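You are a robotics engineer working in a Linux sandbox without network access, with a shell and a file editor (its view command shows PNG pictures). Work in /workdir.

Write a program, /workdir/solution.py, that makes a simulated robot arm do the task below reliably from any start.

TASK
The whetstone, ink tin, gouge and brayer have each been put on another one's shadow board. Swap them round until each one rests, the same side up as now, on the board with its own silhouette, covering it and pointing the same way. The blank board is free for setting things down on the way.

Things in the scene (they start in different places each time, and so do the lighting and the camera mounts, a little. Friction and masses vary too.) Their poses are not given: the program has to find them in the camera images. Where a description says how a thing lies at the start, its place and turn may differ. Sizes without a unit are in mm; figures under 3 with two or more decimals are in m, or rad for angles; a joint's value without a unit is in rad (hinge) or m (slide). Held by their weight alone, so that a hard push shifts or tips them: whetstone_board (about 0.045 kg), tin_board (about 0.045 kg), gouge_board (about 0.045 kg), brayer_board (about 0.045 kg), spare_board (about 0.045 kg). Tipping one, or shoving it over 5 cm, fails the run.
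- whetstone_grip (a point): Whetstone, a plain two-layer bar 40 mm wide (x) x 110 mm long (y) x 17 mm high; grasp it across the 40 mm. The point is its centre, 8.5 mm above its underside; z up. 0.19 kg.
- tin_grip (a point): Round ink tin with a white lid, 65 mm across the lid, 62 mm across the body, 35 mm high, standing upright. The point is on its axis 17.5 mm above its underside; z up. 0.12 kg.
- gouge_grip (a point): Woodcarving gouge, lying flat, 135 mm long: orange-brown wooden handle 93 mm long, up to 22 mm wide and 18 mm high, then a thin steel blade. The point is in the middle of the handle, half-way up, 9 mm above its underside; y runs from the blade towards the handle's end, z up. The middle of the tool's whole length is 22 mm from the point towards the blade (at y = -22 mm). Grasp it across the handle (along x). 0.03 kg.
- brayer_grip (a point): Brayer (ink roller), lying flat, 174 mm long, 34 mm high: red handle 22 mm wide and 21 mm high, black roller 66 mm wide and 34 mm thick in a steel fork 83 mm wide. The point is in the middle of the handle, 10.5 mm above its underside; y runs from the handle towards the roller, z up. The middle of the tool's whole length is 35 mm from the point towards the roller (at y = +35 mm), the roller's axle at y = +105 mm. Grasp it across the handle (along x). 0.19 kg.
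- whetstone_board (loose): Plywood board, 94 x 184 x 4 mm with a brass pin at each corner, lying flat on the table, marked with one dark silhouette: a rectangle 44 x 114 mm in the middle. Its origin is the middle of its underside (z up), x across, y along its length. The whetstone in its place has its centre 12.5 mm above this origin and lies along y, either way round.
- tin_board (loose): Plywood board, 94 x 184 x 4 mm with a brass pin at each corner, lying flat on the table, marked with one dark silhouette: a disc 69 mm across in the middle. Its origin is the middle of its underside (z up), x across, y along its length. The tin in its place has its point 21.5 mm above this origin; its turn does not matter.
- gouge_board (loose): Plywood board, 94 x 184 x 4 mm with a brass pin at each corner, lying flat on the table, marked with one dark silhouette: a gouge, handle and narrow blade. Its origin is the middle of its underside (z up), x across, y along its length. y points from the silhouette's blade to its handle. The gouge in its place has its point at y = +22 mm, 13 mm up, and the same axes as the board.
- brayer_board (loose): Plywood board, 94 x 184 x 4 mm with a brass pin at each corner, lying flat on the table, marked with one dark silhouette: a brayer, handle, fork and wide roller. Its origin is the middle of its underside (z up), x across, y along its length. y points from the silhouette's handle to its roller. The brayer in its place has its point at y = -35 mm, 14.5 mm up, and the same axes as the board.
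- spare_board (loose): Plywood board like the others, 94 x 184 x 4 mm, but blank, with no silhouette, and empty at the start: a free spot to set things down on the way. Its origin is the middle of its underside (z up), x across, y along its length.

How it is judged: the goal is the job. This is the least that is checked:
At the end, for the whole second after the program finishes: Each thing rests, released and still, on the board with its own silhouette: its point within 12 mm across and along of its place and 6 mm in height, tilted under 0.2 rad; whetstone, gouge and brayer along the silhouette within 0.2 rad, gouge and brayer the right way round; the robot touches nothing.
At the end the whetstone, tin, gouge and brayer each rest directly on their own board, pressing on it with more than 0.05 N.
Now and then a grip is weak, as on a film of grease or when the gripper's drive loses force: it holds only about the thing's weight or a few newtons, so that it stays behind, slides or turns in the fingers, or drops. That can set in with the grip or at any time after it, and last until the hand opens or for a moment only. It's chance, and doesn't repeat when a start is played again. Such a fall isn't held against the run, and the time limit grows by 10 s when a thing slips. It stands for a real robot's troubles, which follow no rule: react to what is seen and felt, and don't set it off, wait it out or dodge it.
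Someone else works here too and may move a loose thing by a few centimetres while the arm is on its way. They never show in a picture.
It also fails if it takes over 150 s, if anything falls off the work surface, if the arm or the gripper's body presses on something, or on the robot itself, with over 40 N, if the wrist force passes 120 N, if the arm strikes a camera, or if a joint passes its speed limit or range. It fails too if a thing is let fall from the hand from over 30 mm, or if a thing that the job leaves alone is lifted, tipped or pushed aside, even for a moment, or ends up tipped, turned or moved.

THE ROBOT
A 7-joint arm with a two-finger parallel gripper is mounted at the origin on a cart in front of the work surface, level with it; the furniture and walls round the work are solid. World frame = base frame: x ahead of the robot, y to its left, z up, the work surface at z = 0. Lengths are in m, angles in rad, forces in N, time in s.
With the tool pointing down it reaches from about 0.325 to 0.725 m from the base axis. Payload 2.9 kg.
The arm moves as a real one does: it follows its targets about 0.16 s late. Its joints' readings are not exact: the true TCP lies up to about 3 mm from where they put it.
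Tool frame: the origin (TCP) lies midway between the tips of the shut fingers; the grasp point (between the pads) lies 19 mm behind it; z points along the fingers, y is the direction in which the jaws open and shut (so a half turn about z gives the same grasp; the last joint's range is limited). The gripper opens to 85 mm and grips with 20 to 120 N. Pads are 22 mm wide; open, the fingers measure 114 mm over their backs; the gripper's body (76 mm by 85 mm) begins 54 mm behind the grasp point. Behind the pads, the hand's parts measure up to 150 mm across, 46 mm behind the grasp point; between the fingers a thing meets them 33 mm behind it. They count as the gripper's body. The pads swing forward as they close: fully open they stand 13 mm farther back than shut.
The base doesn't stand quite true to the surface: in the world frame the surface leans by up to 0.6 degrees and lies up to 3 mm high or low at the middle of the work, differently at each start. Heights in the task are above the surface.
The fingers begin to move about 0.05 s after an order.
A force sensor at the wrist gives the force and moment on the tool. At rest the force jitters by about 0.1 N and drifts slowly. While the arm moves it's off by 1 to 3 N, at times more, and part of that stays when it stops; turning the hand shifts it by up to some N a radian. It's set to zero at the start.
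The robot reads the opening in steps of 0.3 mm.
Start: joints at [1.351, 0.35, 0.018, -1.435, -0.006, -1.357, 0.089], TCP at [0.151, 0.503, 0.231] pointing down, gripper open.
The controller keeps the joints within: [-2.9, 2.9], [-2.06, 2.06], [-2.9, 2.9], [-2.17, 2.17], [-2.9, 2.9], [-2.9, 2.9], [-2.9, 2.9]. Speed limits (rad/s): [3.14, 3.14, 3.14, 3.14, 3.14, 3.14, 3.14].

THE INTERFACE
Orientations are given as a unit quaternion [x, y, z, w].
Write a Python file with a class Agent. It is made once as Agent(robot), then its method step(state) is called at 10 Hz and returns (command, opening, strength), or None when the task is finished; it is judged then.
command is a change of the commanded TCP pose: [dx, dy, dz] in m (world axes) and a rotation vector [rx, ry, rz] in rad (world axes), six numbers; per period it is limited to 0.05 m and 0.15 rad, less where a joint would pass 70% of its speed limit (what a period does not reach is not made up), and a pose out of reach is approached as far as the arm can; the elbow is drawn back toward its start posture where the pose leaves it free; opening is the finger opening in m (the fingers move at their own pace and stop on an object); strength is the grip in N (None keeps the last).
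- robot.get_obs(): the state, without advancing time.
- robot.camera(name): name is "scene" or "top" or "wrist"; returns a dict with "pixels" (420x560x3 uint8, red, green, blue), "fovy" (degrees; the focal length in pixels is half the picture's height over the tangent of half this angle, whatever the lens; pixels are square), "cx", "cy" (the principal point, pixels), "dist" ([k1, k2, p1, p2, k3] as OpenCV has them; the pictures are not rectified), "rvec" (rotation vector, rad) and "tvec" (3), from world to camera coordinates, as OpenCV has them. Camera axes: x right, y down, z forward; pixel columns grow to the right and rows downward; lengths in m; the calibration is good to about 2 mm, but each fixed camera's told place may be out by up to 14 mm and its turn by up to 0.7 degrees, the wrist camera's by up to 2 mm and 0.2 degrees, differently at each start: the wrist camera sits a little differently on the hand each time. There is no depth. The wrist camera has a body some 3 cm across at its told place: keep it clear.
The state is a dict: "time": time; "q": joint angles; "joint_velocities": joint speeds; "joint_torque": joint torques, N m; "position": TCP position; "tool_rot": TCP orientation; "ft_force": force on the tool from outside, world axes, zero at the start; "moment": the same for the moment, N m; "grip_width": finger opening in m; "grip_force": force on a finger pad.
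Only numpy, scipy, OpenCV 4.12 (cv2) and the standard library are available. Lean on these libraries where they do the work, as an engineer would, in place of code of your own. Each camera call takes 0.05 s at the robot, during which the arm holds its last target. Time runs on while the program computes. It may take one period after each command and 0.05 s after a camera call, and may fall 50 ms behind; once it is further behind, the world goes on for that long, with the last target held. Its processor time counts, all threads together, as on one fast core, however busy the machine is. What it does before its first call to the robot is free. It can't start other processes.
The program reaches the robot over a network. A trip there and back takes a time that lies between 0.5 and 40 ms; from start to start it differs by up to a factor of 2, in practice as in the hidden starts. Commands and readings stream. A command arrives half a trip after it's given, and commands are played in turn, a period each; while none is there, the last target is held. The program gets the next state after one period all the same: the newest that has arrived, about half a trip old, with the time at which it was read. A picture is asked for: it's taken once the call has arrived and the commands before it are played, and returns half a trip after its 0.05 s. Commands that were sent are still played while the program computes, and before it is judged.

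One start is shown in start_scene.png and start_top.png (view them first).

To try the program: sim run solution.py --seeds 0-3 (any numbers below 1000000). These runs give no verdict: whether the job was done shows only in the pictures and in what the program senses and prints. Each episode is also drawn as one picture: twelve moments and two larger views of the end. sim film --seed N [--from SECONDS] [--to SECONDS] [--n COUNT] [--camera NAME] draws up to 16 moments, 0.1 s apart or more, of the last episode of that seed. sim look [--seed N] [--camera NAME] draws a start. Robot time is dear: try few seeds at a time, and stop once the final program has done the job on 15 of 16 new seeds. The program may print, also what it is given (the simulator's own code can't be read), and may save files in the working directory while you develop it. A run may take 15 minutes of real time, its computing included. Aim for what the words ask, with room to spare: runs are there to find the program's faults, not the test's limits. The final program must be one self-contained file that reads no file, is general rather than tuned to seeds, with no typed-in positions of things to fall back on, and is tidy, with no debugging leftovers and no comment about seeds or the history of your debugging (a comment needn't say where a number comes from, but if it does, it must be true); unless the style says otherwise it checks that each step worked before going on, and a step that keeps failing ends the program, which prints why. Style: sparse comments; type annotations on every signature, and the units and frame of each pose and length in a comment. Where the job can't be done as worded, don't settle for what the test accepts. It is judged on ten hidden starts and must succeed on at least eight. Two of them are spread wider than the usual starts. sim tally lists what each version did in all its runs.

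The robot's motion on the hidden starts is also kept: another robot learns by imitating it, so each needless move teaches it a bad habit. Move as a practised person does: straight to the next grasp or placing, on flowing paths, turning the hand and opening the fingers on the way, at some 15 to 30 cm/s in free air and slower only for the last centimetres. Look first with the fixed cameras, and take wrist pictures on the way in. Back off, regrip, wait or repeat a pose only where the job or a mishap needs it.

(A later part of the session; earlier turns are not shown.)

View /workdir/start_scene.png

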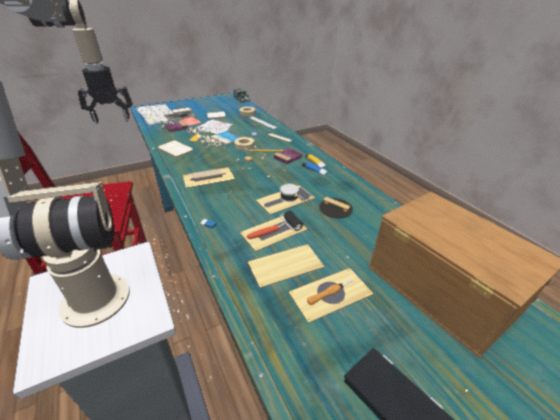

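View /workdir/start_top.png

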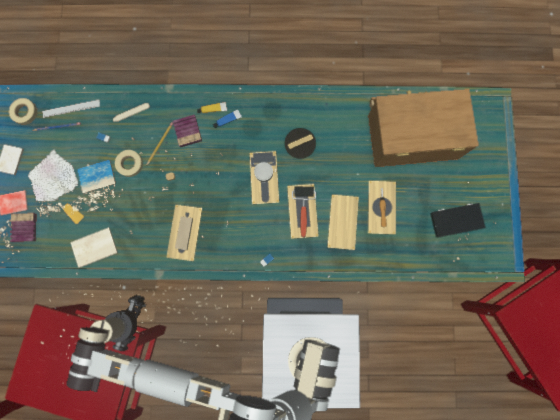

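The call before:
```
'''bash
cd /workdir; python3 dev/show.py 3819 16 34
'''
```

```text
16.02 put                T [ 470.5   31.5   73.5] -0.22 M [ 503.3   93.8   74.0] o [ 0.8  1.4  5.5] F [ 0.1 -0.9 -1.7] w16.9 f88 cpu129
      #18 locate_held brayer 0.38 [ 513.9   89.3   65.2] h-0.292 p-0.105 delta [-0.1 -0.0  0.3] 0.000
16.17 put                T [ 457.8    6.8   73.0] -0.18 M [ 487.4   61.1   74.2] o [ 0.8  1.4  5.6] F [ 0.7 -0.8 -1.7] w16.9 f88 cpu0
16.27 put                T [446.3 -15.4  70.2] -0.16 M [ 476.6   40.4   74.0] o [ 0.9  1.4  5.7] F [ 1.0 -0.9 -1.9] w16.9 f88 cpu0
16.37 put                T [436.7 -34.1  64.2] -0.13 M [ 464.8   19.5   73.5] o [ 0.9  1.4  5.7] F [ 0.5 -1.6 -1.6] w16.9 f88 cpu0
16.47 put                T [429.5 -48.1  54.4] -0.11 M [453.4  -2.7  71.4] o [ 0.9  1.4  5.6] F [-0.1 -0.7 -1.0] w16.9 f88 cpu193
      #19 locate_held brayer 0.40 [464.5  -5.7  62.4] h-0.164 p-0.109 delta [ 0.1  0.2 -0.1] -0.001
      #19 locate board None
16.62 put                T [425.6 -55.7  41.7] -0.10 M [439.6 -33.2  65.6] o [ 0.9  1.3  5.6] F [ 0.1 -2.5 -1.6] w16.9 f88 cpu0
16.72 put                T [424.6 -57.6  29.9] -0.10 M [433.5 -43.5  59.2] o [ 0.9  1.4  5.6] F [ 0.1  0.7 -2.4] w16.9 f88 cpu0
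16.82 put                T [424.6 -57.7  21.3] -0.10 M [429.9 -51.2  50.9] o [ 1.1  1.4  5.7] F [ 0.6 -0.3 -1.1] w16.9 f88 cpu0
16.92 put                T [424.6 -57.7  16.5] -0.10 M [427.1 -57.2  40.1] o [ 1.3  1.3  5.7] F [ 0.3 -0.6 -2.0] w16.9 f88 cpu1
17.02 put                T [424.6 -57.7  14.3] -0.10 M [426.0 -58.5  29.6] o [ 1.4  1.2  5.8] F [ 0.3 -0.4 -1.6] w16.9 f88 cpu0
17.12 put                T [424.6 -57.7  13.3] -0.10 M [425.3 -58.4  22.0] o [ 1.4  1.2  5.8] F [ 0.5 -0.0 -1.4] w16.9 f88 cpu0
17.22 put                T [424.6 -57.7  12.3] -0.10 M [424.8 -58.5  17.3] o [ 1.4  1.2  5.8] F [ 0.4 -0.5 -2.1] w16.9 f88 cpu0
17.32 put                T [424.6 -57.7  12.3] -0.10 M [424.7 -58.1  14.7] o [ 1.4  1.2  5.8] F [ 0.4 -0.4 -1.8] w16.9 f88 cpu0
17.42 put/release        T [424.6 -57.7  12.3] -0.10 M [424.7 -57.7  13.2] o [ 1.4  1.2  5.8] F [ 0.4 -0.6 -2.1] w16.9 f88 cpu0
17.52 put/release        T [424.6 -57.7  12.3] -0.10 M [424.9 -57.3  12.6] o [ 1.4  1.2  5.8] F [ 0.4 -0.5  0.3] w22.9 f0 cpu0
17.62 pick/travel        T [424.6 -57.7  15.7] -0.10 M [425.0 -56.9  12.4] o [ 1.5  1.3  5.8] F [ 0.3 -0.5  0.3] w37.7 f0 cpu6
17.72 pick/travel        T [424.6 -57.7  25.7] -0.10 M [425.0 -56.6  12.4] o [ 1.6  1.5  5.8] F [ 0.1 -0.3  0.5] w49.9 f0 cpu2
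17.82 pick/travel        T [424.6 -57.1  42.5] -0.10 M [424.1 -56.2  12.6] o [ 1.5  1.8  5.7] F [ 0.5 -0.4 -0.4] w49.9 f0 cpu1
17.92 pick/travel        T [424.2 -50.9  63.5] -0.10 M [420.3 -56.3  18.7] o [ 0.6  2.0  5.7] F [ 0.4  0.3 -0.3] w49.9 f0 cpu0
18.02 pick/travel        T [423.2 -37.4  79.2] -0.11 M [421.4 -56.2  32.7] o [ 0.1  2.1  5.7] F [-0.0 -0.2 -0.1] w49.9 f0 cpu0
18.12 pick/travel        T [421.7 -16.3  88.8] -0.12 M [421.8 -52.8  49.9] o [-0.2  2.3  5.7] F [ 0.5 -0.3  0.3] w48.1 f0 cpu98
      #20 locate board 0.70 [435.6 -58.9   4.3] h-0.105 p-0.000 delta [ 0.6  0.9  0.2] -0.005
      #20 locate brayer 0.82 [433.5 -58.8   4.3] h-0.096 p-0.000 delta [-1.5  0.8  0.0] 0.004
18.27 pick/travel        T [ 419.8   11.4   92.0] -0.13 M [422.5 -38.8  70.7] o [-0.3  2.3  5.7] F [ 0.7 -0.7  0.4] w48.1 f0 cpu1
18.37 pick/travel        T [ 417.9   39.0   89.7] -0.14 M [421.3 -27.5  80.1] o [-0.4  2.3  5.6] F [ 0.8 -1.9  1.8] w48.1 f0 cpu1
18.47 pick/travel        T [ 416.3   61.2   80.8] -0.15 M [420.6  -6.5  86.0] o [-0.3  2.3  5.4] F [ 0.4 -1.2  0.3] w48.1 f0 cpu1
18.57 pick/travel        T [ 416.0   75.5   66.4] -0.16 M [ 422.0   23.3   87.4] o [ 0.1  2.3  4.7] F [ 0.3  0.0  1.1] w48.1 f0 cpu90
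      #21 locate board 0.88 [ 434.3   84.9    5.9] h0.054 p-0.000 delta [ 2.8 -0.7  1.9] 0.003
      #21 locate gouge 0.80 [ 439.4   80.2    5.9] h-0.167 p-0.000 delta [ 1.2 -0.3  0.0] -0.002
18.73 pick/travel        T [ 416.0   82.1   49.9] -0.17 M [ 420.7   55.9   83.9] o [ 0.7  2.3  4.7] F [ 0.3 -0.4  1.5] w48.1 f0 cpu65
      #22 locate board 0.84 [ 433.8   84.9    5.5] h0.053 p-0.000 delta [-0.5  0.0 -0.4] -0.001
      #22 locate gouge 0.99 [ 438.9   80.1    5.5] h-0.172 p-0.000 delta [-0.5 -0.1  0.0] -0.005
18.88 pick/travel        T [ 416.1   84.0   35.2] -0.17 M [ 419.6   72.4   72.1] o [ 1.3  2.2  4.8] F [ 0.7  0.3  1.3] w48.1 f0 cpu1
18.98 pick/travel        T [ 416.2   84.1   23.6] -0.17 M [ 418.5   78.8   59.2] o [ 1.6  2.1  4.9] F [-0.1 -0.2  0.3] w48.1 f0 cpu1
19.07 pick/travel        T [ 416.3   84.1   15.3] -0.17 M [ 417.9   82.3   45.5] o [ 1.9  2.1  5.0] F [-0.2 -0.5  0.0] w48.1 f0 cpu1
19.18 pick/travel        T [ 416.3   84.1   10.7] -0.17 M [ 417.6   84.1   33.1] o [ 2.1  2.1  5.0] F [-0.0  0.0  0.8] w48.1 f0 cpu1
19.27 pick/travel        T [ 416.3   84.1    8.5] -0.17 M [ 417.1   84.9   23.0] o [ 2.2  2.2  5.0] F [-0.0 -0.4  0.2] w48.1 f0 cpu1
19.38 pick               T [ 416.3   84.1    8.5] -0.17 M [ 416.5   85.0   16.0] o [ 2.2  2.4  5.1] F [ 0.0 -0.5 -0.2] w48.1 f0 cpu0
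19.48 pick               T [ 416.3   84.1    8.5] -0.17 M [ 416.1   84.4   11.9] o [ 2.1  2.4  5.2] F [ 0.3 -0.4  0.3] w48.1 f0 cpu0
19.57 pick               T [ 416.3   84.1    8.5] -0.17 M [ 416.0   83.9   10.1] o [ 2.1  2.4  5.4] F [ 0.8 -0.2  0.7] w42.2 f0 cpu0
19.68 pick               T [ 416.3   84.1    8.5] -0.17 M [ 415.9   83.7    9.4] o [ 2.0  2.3  5.5] F [ 0.6 -0.1  0.7] w27.3 f0 cpu0
19.77 pick               T [ 416.3   84.1    8.5] -0.17 M [ 415.7   83.6    9.1] o [ 2.0  2.3  5.5] F [ 0.3  0.5  3.8] w13.7 f38 cpu0
19.88 put                T [ 416.3   84.1   12.1] -0.17 M [ 415.8   83.6    9.1] o [ 1.9  2.2  5.5] F [ 0.1  0.5  8.2] w13.7 f39 cpu1
19.98 put                T [ 416.3   84.1   22.5] -0.17 M [ 415.8   83.6    9.1] o [ 1.8  2.1  5.6] F [ 0.6  0.4  7.6] w13.7 f39 cpu0
20.07 put                T [ 418.5   86.6   38.7] -0.18 M [ 414.8   83.2    9.2] o [ 1.6  2.0  5.6] F [ 2.5  0.4  1.2] w13.7 f39 cpu1
20.18 put                T [ 426.6   96.0   52.6] -0.19 M [ 410.8   81.9   14.7] o [ 0.6  1.6  5.6] F [-0.1 -1.1 -0.3] w13.7 f39 cpu0
20.27 put                T [ 441.1  112.7   62.0] -0.22 M [ 415.1   83.9   27.8] o [ 0.5  1.5  5.6] F [ 0.5 -1.4  0.2] w13.7 f39 cpu0
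20.38 put                T [ 459.5  133.8   66.5] -0.26 M [ 422.6   89.2   40.9] o [ 0.6  1.5  5.5] F [ 0.4 -1.0  0.5] w13.7 f39 cpu94
      #23 locate_held gouge 0.54 [ 444.7   83.8   35.6] h-0.196 p0.046 delta [-0.6 -1.4 -1.6] 0.006
20.52 put                T [ 478.1  155.2   67.5] -0.29 M [ 438.3  106.0   57.2] o [ 0.6  1.5  5.5] F [-1.6 -2.1  1.7] w13.7 f39 cpu0
20.62 put                T [ 496.6  176.4   67.7] -0.33 M [ 452.3  121.3   63.0] o [ 0.5  1.5  5.4] F [ 0.5 -1.4 -0.1] w13.7 f39 cpu0
20.73 put                T [ 515.0  197.6   67.8] -0.37 M [ 469.5  139.9   66.0] o [ 0.5  1.5  5.3] F [-0.1 -0.8 -0.7] w13.7 f39 cpu1
20.82 put                T [ 533.4  218.7   67.8] -0.40 M [ 487.6  160.4   67.4] o [ 0.6  1.4  5.3] F [-0.2 -0.8  0.3] w13.7 f39 cpu0
20.93 put                T [ 551.0  240.2   69.0] -0.43 M [ 506.0  181.4   67.9] o [ 0.6  1.4  5.4] F [-0.3 -1.1 -0.5] w13.7 f39 cpu71
      #24 locate_held gouge 0.60 [ 530.9  170.9   64.7] h-0.362 p-0.185 delta [ 4.1 -0.2  2.1] -0.005
21.07 put                T [ 568.5  261.5   69.9] -0.47 M [ 528.8  210.1   68.1] o [ 0.6  1.4  5.4] F [ 1.0 -1.0  0.3] w13.7 f39 cpu0
21.18 put                T [ 584.4  280.7   68.1] -0.50 M [ 542.7  228.9   68.8] o [ 0.6  1.4  5.4] F [ 0.5 -1.1  0.5] w13.7 f39 cpu1
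21.27 put                T [ 598.0  296.7   62.9] -0.52 M [ 559.3  249.1   69.5] o [ 0.5  1.4  5.4] F [ 0.6  0.2  0.8] w13.7 f39 cpu0
21.38 put                T [ 608.4  308.6   53.6] -0.55 M [ 575.5  268.6   68.4] o [ 0.6  1.4  5.2] F [ 0.1 -0.1  0.6] w13.7 f39 cpu74
      #25 locate_held gouge 0.59 [ 600.0  256.7   64.9] h-0.490 p-0.177 delta [-0.2  0.0 -0.0] 0.001
      #25 locate board 0.60 [ 637.0  302.2    5.7] h-0.563 p-0.000 delta [ 0.3 -0.1  0.5] -0.002
21.53 put                T [ 614.2  315.1   41.2] -0.56 M [ 594.4  291.5   63.1] o [ 0.5  1.4  5.2] F [-0.5 -0.1  0.9] w13.7 f39 cpu0
21.63 put                T [ 615.8  316.7   29.4] -0.56 M [ 603.6  301.7   56.9] o [ 0.5  1.3  5.3] F [ 0.8 -0.0  0.5] w13.7 f39 cpu0
21.73 put                T [ 615.9  316.7   20.7] -0.56 M [ 609.9  309.5   46.8] o [ 0.4  1.3  5.3] F [ 0.9  0.3  0.5] w13.7 f39 cpu0
21.83 put                T [ 615.9  316.7   16.0] -0.56 M [ 612.8  313.1   35.7] o [ 0.3  1.1  5.2] F [ 1.3 -0.0  0.5] w13.7 f39 cpu0
21.93 put                T [ 615.9  316.7   13.7] -0.56 M [ 614.8  315.4   26.3] o [ 0.2  0.9  5.2] F [ 0.7 -0.3  1.0] w13.7 f39 cpu0
22.03 put                T [ 615.9  316.7   12.7] -0.56 M [ 615.7  317.0   20.0] o [ 0.2  0.9  5.2] F [ 0.2 -0.2  0.4] w13.7 f39 cpu0
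22.13 put                T [ 615.9  316.7   11.7] -0.56 M [ 616.4  318.2   16.5] o [ 0.2  0.9  5.2] F [ 0.5 -0.6  0.1] w13.7 f39 cpu0
22.23 put                T [ 615.9  316.7   11.7] -0.56 M [ 616.9  319.2   14.8] o [ 0.2  0.9  5.2] F [ 0.1 -0.3  0.5] w13.7 f39 cpu0
22.33 put                T [ 615.9  316.7   11.7] -0.56 M [ 617.6  319.2   13.8] o [ 0.2  0.9  5.2] F [ 0.6 -0.2  0.3] w13.7 f39 cpu0
22.43 put                T [ 615.9  316.7   11.7] -0.56 M [ 618.2  318.9   13.5] o [ 0.2  0.9  5.2] F [ 0.5 -0.2  0.4] w13.7 f39 cpu0
22.53 put                T [ 615.9  316.7   11.7] -0.56 M [ 618.7  318.7   13.5] o [ 0.2  0.9  5.2] F [ 0.5 -0.3  0.4] w13.7 f39 cpu0
22.63 put                T [ 615.9  316.7   11.7] -0.56 M [ 618.5  318.4   13.1] o [ 0.2  0.9  5.2] F [ 0.4 -0.6  0.4] w13.7 f39 cpu0
22.73 put/release        T [ 615.9  316.7   11.7] -0.56 M [ 617.9  318.0   12.4] o [ 0.2  0.9  5.2] F [ 0.4 -0.4  0.4] w13.7 f39 cpu0
22.83 put/release        T [ 615.9  316.7   11.7] -0.56 M [ 617.6  317.7   11.9] o [ 0.2  0.9  5.2] F [ 0.7 -0.2  0.7] w19.6 f0 cpu0
22.93 pick/travel        T [ 615.9  316.7   15.2] -0.56 M [ 617.4  317.5   11.6] o [ 0.4  1.1  5.2] F [ 0.4 -0.1  0.7] w34.5 f0 cpu10
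23.03 pick/travel        T [ 615.9  316.7   25.4] -0.56 M [ 617.2  317.5   11.4] o [ 0.7  1.2  5.2] F [ 0.4 -0.5  0.8] w47.5 f0 cpu0
23.13 pick/travel        T [ 615.6  315.9   42.5] -0.56 M [ 616.9  317.5   11.3] o [ 0.8  1.3  5.0] F [ 1.3 -0.0  0.8] w48.1 f0 cpu0
23.23 pick/travel        T [ 613.2  309.2   62.6] -0.55 M [ 614.0  316.0   16.0] o [ 0.3  1.1  4.9] F [ 0.2 -0.0  0.1] w48.1 f0 cpu2
23.33 pick/travel        T [ 607.9  294.8   77.8] -0.54 M [ 613.0  314.9   30.2] o [-0.2  0.9  4.9] F [ 0.4  0.1  0.2] w48.1 f0 cpu2
23.43 pick/travel        T [ 599.6  272.2   87.7] -0.51 M [ 613.7  311.2   50.7] o [-0.2  0.7  4.9] F [-0.2  0.1  0.9] w48.1 f0 cpu68
      #26 locate board 0.74 [ 636.6  302.4    5.1] h-0.558 p-0.000 delta [-0.5 -0.1 -0.6] 0.005
      #26 locate gouge 0.95 [ 636.7  305.1    5.1] h-0.544 p-0.000 delta [-1.8  2.3  0.0] 0.019
23.58 pick/travel        T [ 590.1  246.2   91.6] -0.48 M [ 612.9  298.1   75.3] o [-0.0  0.7  4.9] F [ 1.7 -0.1  1.0] w53.8 f0 cpu0
23.68 pick/travel        T [ 580.5  220.0   92.0] -0.45 M [ 604.7  283.1   83.8] o [ 0.1  0.8  4.9] F [-1.8  0.5  1.0] w68.3 f0 cpu0
23.78 pick/travel        T [ 570.9  193.8   92.0] -0.42 M [ 597.3  260.6   90.3] o [ 0.2  0.8  4.9] F [ 1.7  0.5  1.8] w81.7 f0 cpu0
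23.88 pick/travel        T [ 561.3  167.5   92.0] -0.39 M [ 588.6  235.4   93.4] o [ 0.2  0.8  5.1] F [ 0.8 -0.4  0.7] w84.9 f0 cpu2
23.98 pick/travel        T [ 551.7  141.3   92.0] -0.36 M [ 579.3  209.4   94.4] o [ 0.2  0.8  5.5] F [ 1.1 -0.7  1.2] w84.9 f0 cpu0
24.08 pick/travel        T [ 542.1  115.1   92.0] -0.33 M [ 569.8  183.1   94.6] o [ 0.2  0.8  6.0] F [ 0.2  0.1  0.3] w84.9 f0 cpu2
24.18 pick/travel        T [ 532.5   88.8   92.0] -0.30 M [ 560.3  156.8   94.5] o [ 0.3  0.8  6.3] F [ 0.4 -0.2  0.9] w84.9 f0 cpu0
24.28 pick/travel        T [ 522.9   62.6   92.0] -0.27 M [ 550.7  130.5   94.2] o [ 0.3  0.7  6.6] F [ 1.2 -0.0  1.2] w84.9 f0 cpu0
24.38 pick/travel        T [ 513.2   36.3   92.0] -0.24 M [ 541.1  104.2   93.9] o [ 0.3  0.7  6.9] F [-0.2 -0.2  0.4] w84.9 f0 cpu0
24.48 pick/travel        T [ 503.6   10.1   92.0] -0.21 M [ 531.5   77.9   93.6] o [ 0.3  0.7  7.1] F [-0.2 -0.7  0.7] w84.9 f0 cpu0
24.58 pick/travel        T [494.0 -16.1  92.0] -0.18 M [ 522.0   51.5   93.4] o [ 0.4  0.7  7.3] F [ 0.4 -0.2  1.7] w84.9 f0 cpu0
24.68 pick/travel        T [484.4 -42.4  92.0] -0.15 M [ 512.4   25.2   93.2] o [ 0.4  0.7  7.5] F [-0.3  0.5  1.0] w84.9 f0 cpu0
24.78 pick/travel        T [474.8 -68.6  92.0] -0.12 M [502.8  -1.1  93.0] o [ 0.4  0.7  7.6] F [-0.4 -0.3  1.1] w84.9 f0 cpu0
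24.88 pick/travel        T [465.2 -94.9  92.0] -0.09 M [493.2 -27.4  92.8] o [ 0.5  0.7  7.7] F [ 0.5  0.3  0.8] w84.9 f0 cpu1
24.98 pick/travel        T [ 455.6 -121.1   92.0] -0.06 M [483.6 -53.7  92.7] o [ 0.5  0.7  7.8] F [ 0.0 -0.9  0.7] w84.9 f0 cpu0
25.08 pick/travel        T [ 446.0 -147.3   91.8] -0.03 M [474.0 -80.0  92.5] o [ 0.5  0.7  7.9] F [ 0.8  0.1 -0.3] w84.9 f0 cpu2
25.18 pick/travel        T [ 436.8 -173.1   87.8] -0.00 M [ 464.4 -106.3   92.4] o [ 0.5  0.7  7.9] F [ 0.2 -1.0  0.3] w84.9 f0 cpu54
      #27 locate board 0.61 [ 420.1 -220.4    1.4] h-0.152 p-0.000 delta [ 3.7  0.8 -2.6] -0.003
      #27 locate tin 0.64 [ 419.4 -221.6    1.4] h0.000 p-0.000 delta [-0.3 -0.0  0.0] 0.000
25.33 pick/travel        T [ 428.9 -195.1   78.5] 0.02 M [ 450.6 -144.2   91.8] o [ 0.6  0.7  7.9] F [-0.3 -2.2  0.6] w84.9 f0 cpu0
25.43 pick/travel        T [ 423.3 -210.8   64.0] 0.04 M [ 443.6 -163.1   90.5] o [ 0.7  0.7  8.1] F [-0.1  0.2  0.6] w84.9 f0 cpu3
25.53 pick/travel        T [ 421.0 -218.3   47.6] 0.05 M [ 437.9 -181.4   85.1] o [ 0.8  0.7  8.2] F [ 1.1 -0.0  0.8] w84.9 f0 cpu80
      #28 locate board 0.83 [ 421.1 -220.8    3.0] h-0.148 p-0.000 delta [ 1.1 -0.2  1.6] 0.003
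      #28 locate tin 0.84 [ 421.3 -220.1    3.0] h0.000 p-0.000 delta [ 1.8  1.5  0.0] 0.000
25.68 pick/travel        T [ 420.7 -220.5   32.9] 0.05 M [ 426.6 -209.9   70.8] o [ 0.9  0.7  8.2] F [-1.2 -2.3  1.2] w84.9 f0 cpu2
25.78 pick/travel        T [ 421.0 -220.4   21.2] 0.05 M [ 422.8 -218.4   58.4] o [ 1.0  0.7  8.2] F [-0.3 -0.7  0.9] w84.9 f0 cpu2
25.88 pick/travel        T [ 421.2 -220.2   12.8] 0.05 M [ 423.4 -219.8   44.4] o [ 1.4  0.6  8.3] F [ 0.5 -0.3  0.9] w84.9 f0 cpu0
25.98 pick/travel        T [ 421.3 -220.1    8.2] 0.05 M [ 423.1 -221.0   31.5] o [ 1.8  0.6  8.3] F [ 0.2 -0.0  1.1] w84.9 f0 cpu1
26.08 pick/travel        T [ 421.3 -220.1    6.0] 0.05 M [ 422.0 -221.1   19.8] o [ 1.9  0.4  8.3] F [ 0.1 -0.5  1.0] w84.9 f0 cpu0
26.18 pick               T [ 421.3 -220.1    6.0] 0.05 M [ 421.4 -220.3   11.6] o [ 1.8  0.4  8.3] F [ 0.2 -0.3  0.2] w84.9 f0 cpu0
26.28 pick               T [ 421.3 -220.1    6.0] 0.05 M [ 421.0 -219.8    6.8] o [ 1.8  0.5  8.3] F [ 0.2  0.1  0.3] w84.9 f0 cpu1
26.38 pick               T [ 421.3 -220.1    6.0] 0.05 M [ 420.9 -219.6    4.7] o [ 1.7  0.6  8.1] F [ 0.3 -0.7  0.4] w79.3 f0 cpu0
26.48 pick               T [ 421.3 -220.1    6.0] 0.05 M [ 420.9 -219.5    3.9] o [ 1.7  0.6  8.1] F [ 0.3 -0.4  0.7] w65.9 f0 cpu0
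26.58 pick               T [ 421.3 -220.1    6.0] 0.05 M [ 422.1 -220.0    4.2] o [ 1.7  0.6  8.1] F [ 0.6 -1.1  8.7] w61.2 f56 cpu0
26.68 put                T [ 421.3 -220.1    9.4] 0.05 M [ 422.1 -220.0    4.2] o [ 1.9  0.7  7.8] F [ 0.8 -0.8 11.4] w61.2 f56 cpu2
26.78 put                T [ 421.3 -220.1   19.4] 0.05 M [ 422.1 -220.0    4.2] o [ 2.0  0.7  7.5] F [ 0.6 -1.1 11.2] w61.2 f56 cpu0
26.88 put                T [ 421.4 -217.1   35.2] 0.05 M [ 421.3 -219.6    4.3] o [ 2.0  0.8  7.2] F [ 1.6 -1.0  0.5] w61.2 f55 cpu0
26.98 put                T [ 421.9 -205.3   49.2] 0.05 M [ 416.3 -217.1    9.1] o [ 1.0  1.4  7.1] F [-0.6 -0.6 -1.7] w61.2 f54 cpu0
27.08 put                T [ 422.9 -183.7   58.9] 0.05 M [ 416.9 -216.4   22.4] o [ 0.3  1.6  7.1] F [ 0.9 -1.6 -0.9] w61.2 f54 cpu0
27.18 recover/rise/brake T [ 423.3 -173.9   63.3] 0.05 M [ 420.6 -208.1   37.5] o [ 0.4  1.8  7.1] F [ 0.1 -1.3 -0.1] w61.2 f54 cpu96
      #29 locate_held tin None
27.34 recover/rise/brake T [ 423.5 -169.5   65.2] 0.05 M [ 429.2 -184.7   55.1] o [ 1.5  1.8  7.1] F [ 2.1  4.1  0.8] w67.1 f0 cpu0
27.44 recover/rise/move  T [ 423.5 -169.5   67.7] 0.05 M [ 427.6 -178.0   59.9] o [ 2.1  1.7  7.0] F [ 0.3 -0.5  1.0] w80.5 f0 cpu0
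27.54 recover/rise/move  T [ 423.5 -169.5   74.3] 0.05 M [ 426.4 -171.0   62.7] o [ 2.5  1.8  6.8] F [ 1.1  1.3  0.6] w84.9 f0 cpu0
27.64 recover/rise/move  T [ 423.5 -169.5   80.2] 0.05 M [ 424.6 -169.3   65.5] o [ 2.6  1.8  6.8] F [ 0.1  0.2  0.4] w84.9 f0 cpu0
27.74 recover/rise/move  T [ 423.5 -169.5   83.5] 0.05 M [ 422.3 -169.0   69.7] o [ 2.3  1.9  6.8] F [ 0.3 -0.4  0.6] w84.9 f0 cpu0
27.84 recover/rise/move  T [ 423.5 -169.5   85.0] 0.05 M [ 419.5 -168.6   73.8] o [ 1.5  2.1  6.7] F [-0.1  0.0  0.7] w84.9 f0 cpu0
27.94 recover/hold       T [ 423.5 -169.5   85.0] 0.05 M [ 419.9 -168.9   78.4] o [ 1.0  2.1  6.6] F [ 0.1 -0.6  0.8] w84.9 f0 cpu0
28.04 recover/hold       T [ 423.5 -169.5   85.0] 0.05 M [ 421.4 -169.4   81.4] o [ 0.8  2.1  6.4] F [ 0.6 -0.3  1.2] w84.9 f0 cpu1
28.14 pick/travel        T [ 423.9 -169.2   88.6] 0.06 M [ 422.5 -169.6   82.8] o [ 0.7  2.1  6.1] F [ 0.6  0.0  0.5] w84.9 f0 cpu165
      #30 locate tin 1.00 [ 465.4 -138.9    1.6] h0.000 p-0.003 delta [45.3 69.6 -1.4] 0.005
      #31 locate board 0.68 [437.5 -57.3   5.8] h-0.091 p-0.000 delta [ 1.7  1.8  1.5] 0.014
      #31 locate tin 1.00 [ 465.3 -138.9    1.6] h0.000 p0.002 delta [-0.2  0.0 -4.3] 0.000
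28.34 pick/travel        T [ 428.7 -165.7   91.9] 0.09 M [ 423.5 -169.7   84.1] o [ 0.7  2.1  5.8] F [ 0.3 -0.0  0.4] w84.9 f0 cpu1
28.44 pick/travel        T [ 437.2 -159.4   93.4] 0.15 M [ 424.2 -169.8   86.6] o [ 0.6  1.9  5.5] F [-0.1 -0.4  0.5] w84.9 f0 cpu2
28.54 pick/travel        T [ 448.2 -151.4   93.2] 0.23 M [ 427.0 -169.5   89.9] o [ 0.7  1.5  5.4] F [ 0.1 -0.7  0.5] w84.9 f0 cpu0
28.64 pick/travel        T [ 456.4 -145.3   86.1] 0.29 M [ 433.1 -167.4   93.5] o [ 0.7  1.4  5.6] F [-0.0 -1.6  0.2] w84.9 f0 cpu97
      #32 locate board 0.68 [437.5 -57.1   5.8] h-0.089 p-0.000 delta [ 0.0  0.1  0.0] 0.002
      #32 locate tin 1.00 [ 465.1 -138.8    1.4] h0.000 p0.005 delta [-0.1  0.1 -4.5] 0.000
28.80 pick/travel        T [ 462.0 -141.1   70.2] 0.33 M [ 448.3 -154.1   95.6] o [ 0.8  1.3  6.0] F [ 0.4 -0.7  1.7] w84.9 f0 cpu2
28.90 pick/travel        T [ 464.0 -139.4   51.8] 0.35 M [ 453.7 -147.6   89.5] o [ 0.7  1.3  6.1] F [ 0.1 -0.8  1.5] w84.9 f0 cpu74
      #33 locate board 0.77 [437.5 -57.0   5.5] h-0.088 p-0.000 delta [-0.1  0.1 -0.3] 0.001
      #33 locate tin 1.00 [ 463.7 -139.0    0.2] h0.000 p0.037 delta [-1.4 -0.2 -5.4] 0.000
29.05 pick/travel        T [ 464.2 -139.0   36.3] 0.35 M [ 462.1 -142.2   74.0] o [ 0.8  1.2  6.1] F [ 0.6  0.2  1.4] w84.9 f0 cpu2
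29.15 pick/travel        T [ 464.0 -139.0   24.2] 0.35 M [ 467.2 -140.8   61.2] o [ 1.2  1.1  6.1] F [ 1.2 -0.5  1.0] w84.9 f0 cpu2
29.25 pick/travel        T [ 463.9 -139.0   15.5] 0.35 M [ 468.1 -139.8   46.3] o [ 1.8  1.0  6.1] F [ 0.2 -0.3  0.5] w84.9 f0 cpu0
29.35 pick/travel        T [ 463.8 -139.0   10.7] 0.35 M [ 468.2 -138.7   33.0] o [ 2.5  1.1  6.1] F [ 0.5  0.1  1.3] w84.9 f0 cpu2
29.45 pick/travel        T [ 463.8 -139.0    8.5] 0.35 M [ 466.9 -137.5   22.1] o [ 2.8  1.4  6.1] F [ 0.3 -0.0  0.6] w84.9 f0 cpu0
29.55 pick               T [ 463.8 -139.0    8.5] 0.35 M [ 465.3 -137.7   14.8] o [ 2.9  1.6  6.2] F [ 0.2  0.5  0.1] w84.9 f0 cpu2
29.65 pick               T [ 463.8 -139.0    8.5] 0.35 M [ 463.9 -138.8   10.8] o [ 2.9  1.5  6.2] F [ 0.5  0.0 -0.1] w84.9 f0 cpu0
29.75 pick               T [ 463.8 -139.0    8.5] 0.35 M [ 463.3 -139.1    9.1] o [ 2.8  1.5  6.3] F [ 0.6  0.3  0.6] w79.3 f0 cpu0
29.85 pick               T [ 463.8 -139.0    8.5] 0.35 M [ 463.0 -139.0    8.4] o [ 2.8  1.5  6.3] F [ 0.7  0.3  0.5] w65.9 f0 cpu0
29.95 pick               T [ 463.8 -139.0    8.5] 0.35 M [ 463.2 -139.3    8.8] o [ 2.8  1.5  6.3] F [  1.1   0.7  10.7] w60.9 f56 cpu0
30.05 put                T [ 463.8 -139.0   12.1] 0.35 M [ 463.2 -139.3    8.8] o [ 2.7  1.5  6.3] F [  1.2   0.3  11.5] w60.9 f56 cpu2
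30.15 put                T [ 463.8 -139.0   22.5] 0.35 M [ 463.2 -139.3    8.8] o [ 2.6  1.4  6.4] F [ 1.7 -0.3  9.2] w60.9 f56 cpu1
30.25 put                T [ 463.4 -136.4   39.4] 0.35 M [ 462.1 -139.0    8.8] o [ 2.2  1.5  6.3] F [ 2.3 -0.5  4.8] w60.9 f55 cpu0
30.35 put                T [ 461.8 -125.0   54.7] 0.35 M [ 456.9 -138.1   13.0] o [ 1.0  1.6  6.2] F [ 0.4  0.1 -2.9] w60.9 f55 cpu0
30.45 put                T [ 458.9 -104.1   65.4] 0.35 M [ 458.1 -139.0   27.3] o [ 0.1  1.5  6.2] F [ 0.5 -0.2 -1.1] w60.9 f55 cpu0
30.55 put                T [454.9 -75.9  70.3] 0.35 M [ 458.9 -133.0   42.4] o [-0.3  1.5  6.2] F [ 0.4 -1.9 -0.6] w60.9 f55 cpu120
      #34 locate_held tin 0.38 [ 460.3 -133.7   35.5] h-0.011 p0.010 delta [ 0.8 -0.9  1.8] -0.000
30.70 put                T [450.9 -47.0  71.1] 0.35 M [ 462.1 -106.6   60.6] o [ 0.1  1.5  6.2] F [ 0.3  0.1  0.2] w60.9 f55 cpu0
30.80 put                T [446.9 -18.2  70.7] 0.34 M [461.7 -87.0  67.1] o [ 0.7  1.5  6.1] F [ 0.2 -0.0 -0.1] w60.9 f55 cpu1
30.90 put                T [ 442.9   10.4   70.2] 0.34 M [457.3 -63.9  69.9] o [ 1.0  1.5  6.0] F [ 0.2 -1.2 -0.4] w60.9 f55 cpu0
31.00 put                T [ 439.2   36.1   67.6] 0.34 M [452.4 -33.1  70.6] o [ 1.1  1.5  6.0] F [ 0.0  0.1 -0.1] w60.9 f55 cpu0
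31.10 put                T [ 436.3   57.6   61.9] 0.34 M [448.3  -1.6  70.4] o [ 1.3  1.5  6.0] F [ 0.5 -0.7  0.1] w60.9 f55 cpu139
      #35 locate_held tin 0.38 [450.5  -2.2  64.2] h-0.006 p-0.009 delta [ 0.8  0.0  0.7] -0.000
      #35 locate board 0.74 [ 434.8   84.1    6.1] h0.052 p-0.000 delta [ 0.9 -0.8  0.6] -0.001
31.25 put                T [ 434.3   73.8   52.4] 0.34 M [ 442.9   31.7   68.2] o [ 1.4  1.5  6.0] F [ 1.0 -0.1 -1.0] w60.9 f55 cpu122
      #36 locate_held tin 0.40 [ 443.9   31.1   60.8] h-0.005 p0.006 delta [-1.2 -0.1 -1.1] -0.000
      #36 locate board 0.62 [ 434.3   84.4    5.0] h0.052 p-0.000 delta [-0.4  0.3 -1.2] -0.000
31.41 put                T [ 433.2   82.7   39.9] 0.35 M [ 439.4   56.0   64.7] o [ 1.8  1.5  6.2] F [ 0.3 -0.6 -0.0] w60.9 f55 cpu1
31.51 put                T [ 433.0   85.1   28.0] 0.35 M [ 438.1   69.1   59.2] o [ 2.3  1.5  6.4] F [-0.2  0.2  0.7] w60.9 f55 cpu0
31.61 put                T [ 433.0   85.1   19.4] 0.35 M [ 436.1   79.3   48.2] o [ 2.6  1.5  6.4] F [ 0.2  0.3 -0.1] w60.9 f55 cpu0
31.71 put                T [ 433.0   85.1   14.6] 0.35 M [ 433.9   84.2   35.6] o [ 2.6  1.5  6.4] F [-0.2  0.5 -0.8] w60.9 f55 cpu1
31.81 put                T [ 433.1   85.1   12.3] 0.35 M [ 432.6   86.7   25.0] o [ 2.5  1.7  6.4] F [ 0.5  0.3 -0.7] w60.9 f55 cpu1
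31.91 put                T [ 433.0   85.1   11.3] 0.35 M [ 432.2   86.4   18.0] o [ 2.5  1.7  6.4] F [ 0.5 -0.2 -1.1] w60.9 f55 cpu0
32.01 put/release        T [ 433.0   85.1   13.2] 0.35 M [ 432.3   85.5   14.2] o [ 2.5  1.7  6.4] F [-0.7  2.7  9.4] w60.9 f56 cpu1
32.11 put/release        T [ 433.0   85.1   13.2] 0.35 M [ 432.5   84.9   12.5] o [ 2.5  1.7  6.4] F [ 0.7  0.2 -0.4] w66.8 f0 cpu0
32.21 pick/travel        T [ 433.0   85.1   16.7] 0.35 M [ 432.2   84.0   12.2] o [ 2.3  1.5  6.4] F [ 0.5 -0.2  0.6] w80.2 f0 cpu3
32.31 pick/travel        T [ 433.0   85.1   26.8] 0.35 M [ 431.8   84.4   12.2] o [ 2.1  1.4  6.2] F [ 0.7 -0.1  0.6] w84.9 f0 cpu1
32.41 pick/travel        T [ 433.4   85.6   43.6] 0.34 M [ 430.2   84.3   12.3] o [ 1.6  1.3  6.1] F [ 0.7  0.5 -0.1] w84.9 f0 cpu2
32.51 pick/travel        T [ 437.2   90.3   63.4] 0.33 M [ 428.1   83.9   19.1] o [ 0.8  1.1  6.1] F [ 0.1  0.1 -0.3] w84.9 f0 cpu2
32.61 pick/travel        T [ 445.1  100.3   78.7] 0.29 M [ 430.7   85.2   33.3] o [ 0.6  1.1  6.1] F [-0.0 -0.8  0.7] w84.9 f0 cpu0
32.71 pick/travel        T [ 457.9  116.4   88.7] 0.23 M [ 434.8   88.4   50.1] o [ 0.7  1.3  6.1] F [ 0.5 -0.5  1.3] w79.3 f0 cpu80
      #37 locate board 0.82 [ 433.5   83.9    4.8] h0.054 p-0.000 delta [-0.8 -0.4 -0.1] 0.002
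      #37 locate tin 1.00 [ 433.2   84.9    4.8] h0.000 p-0.000 delta [-1.1  0.5  0.0] 0.001
32.86 pick/travel        T [ 472.5  134.8   92.7] 0.16 M [ 443.6   97.9   70.2] o [ 0.7  1.3  6.0] F [ 0.1 -0.9  0.2] w58.5 f0 cpu0
32.96 pick/travel        T [ 487.2  153.4   93.1] 0.08 M [ 454.0  108.0   82.1] o [ 0.6  1.2  6.0] F [ 1.0 -0.8  1.3] w48.1 f0 cpu1
33.06 pick/travel        T [ 502.0  172.0   93.1] 0.01 M [ 467.3  121.8   89.2] o [ 0.7  1.2  5.9] F [ 0.4 -0.6  1.3] w48.1 f0 cpu0
33.16 pick/travel        T [ 516.8  190.7   93.1] -0.06 M [ 481.2  139.8   92.2] o [ 0.7  1.2  5.9] F [ 1.6  0.3  0.9] w48.1 f0 cpu1
33.26 pick/travel        T [ 531.5  209.3   93.1] -0.13 M [ 495.7  158.3   93.4] o [ 0.7  1.2  5.9] F [ 2.0  0.3  0.7] w48.1 f0 cpu2
33.36 pick/travel        T [ 546.3  227.9   93.1] -0.20 M [ 510.3  176.9   93.8] o [ 0.8  1.2  6.1] F [ 1.2 -0.9  1.5] w48.1 f0 cpu0
33.46 pick/travel        T [ 561.1  246.5   93.1] -0.27 M [ 525.1  195.5   94.0] o [ 0.8  1.2  6.2] F [ 0.7  0.6  0.4] w48.1 f0 cpu1
33.56 pick/travel        T [ 576.4  264.7   93.3] -0.34 M [ 540.0  214.1   94.0] o [ 0.8  1.2  6.3] F [ 0.9 -1.2  1.1] w48.1 f0 cpu114
      #38 locate board 0.71 [ 638.0  301.5    6.4] h-0.561 p-0.000 delta [ 1.7  0.0  1.2] -0.003
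      #38 locate gouge 0.88 [ 638.6  304.1    6.4] h-0.538 p-0.000 delta [ 2.1  0.1  0.0] 0.006
33.71 pick/travel        T [ 591.4  282.6   90.1] -0.41 M [ 558.1  239.7   93.8] o [ 0.8  1.2  6.4] F [ 0.4 -0.3  1.0] w48.1 f0 cpu0
33.81 pick/travel        T [ 604.1  297.8   81.6] -0.47 M [ 570.0  255.6   93.7] o [ 0.8  1.1  6.5] F [ 2.0 -0.9  1.6] w48.1 f0 cpu1
33.91 pick/travel        T [ 612.9  308.6   67.7] -0.51 M [ 584.1  272.2   91.3] o [ 0.8  1.1  6.4] F [ 0.9 -0.8  1.9] w48.1 f0 cpu0
```

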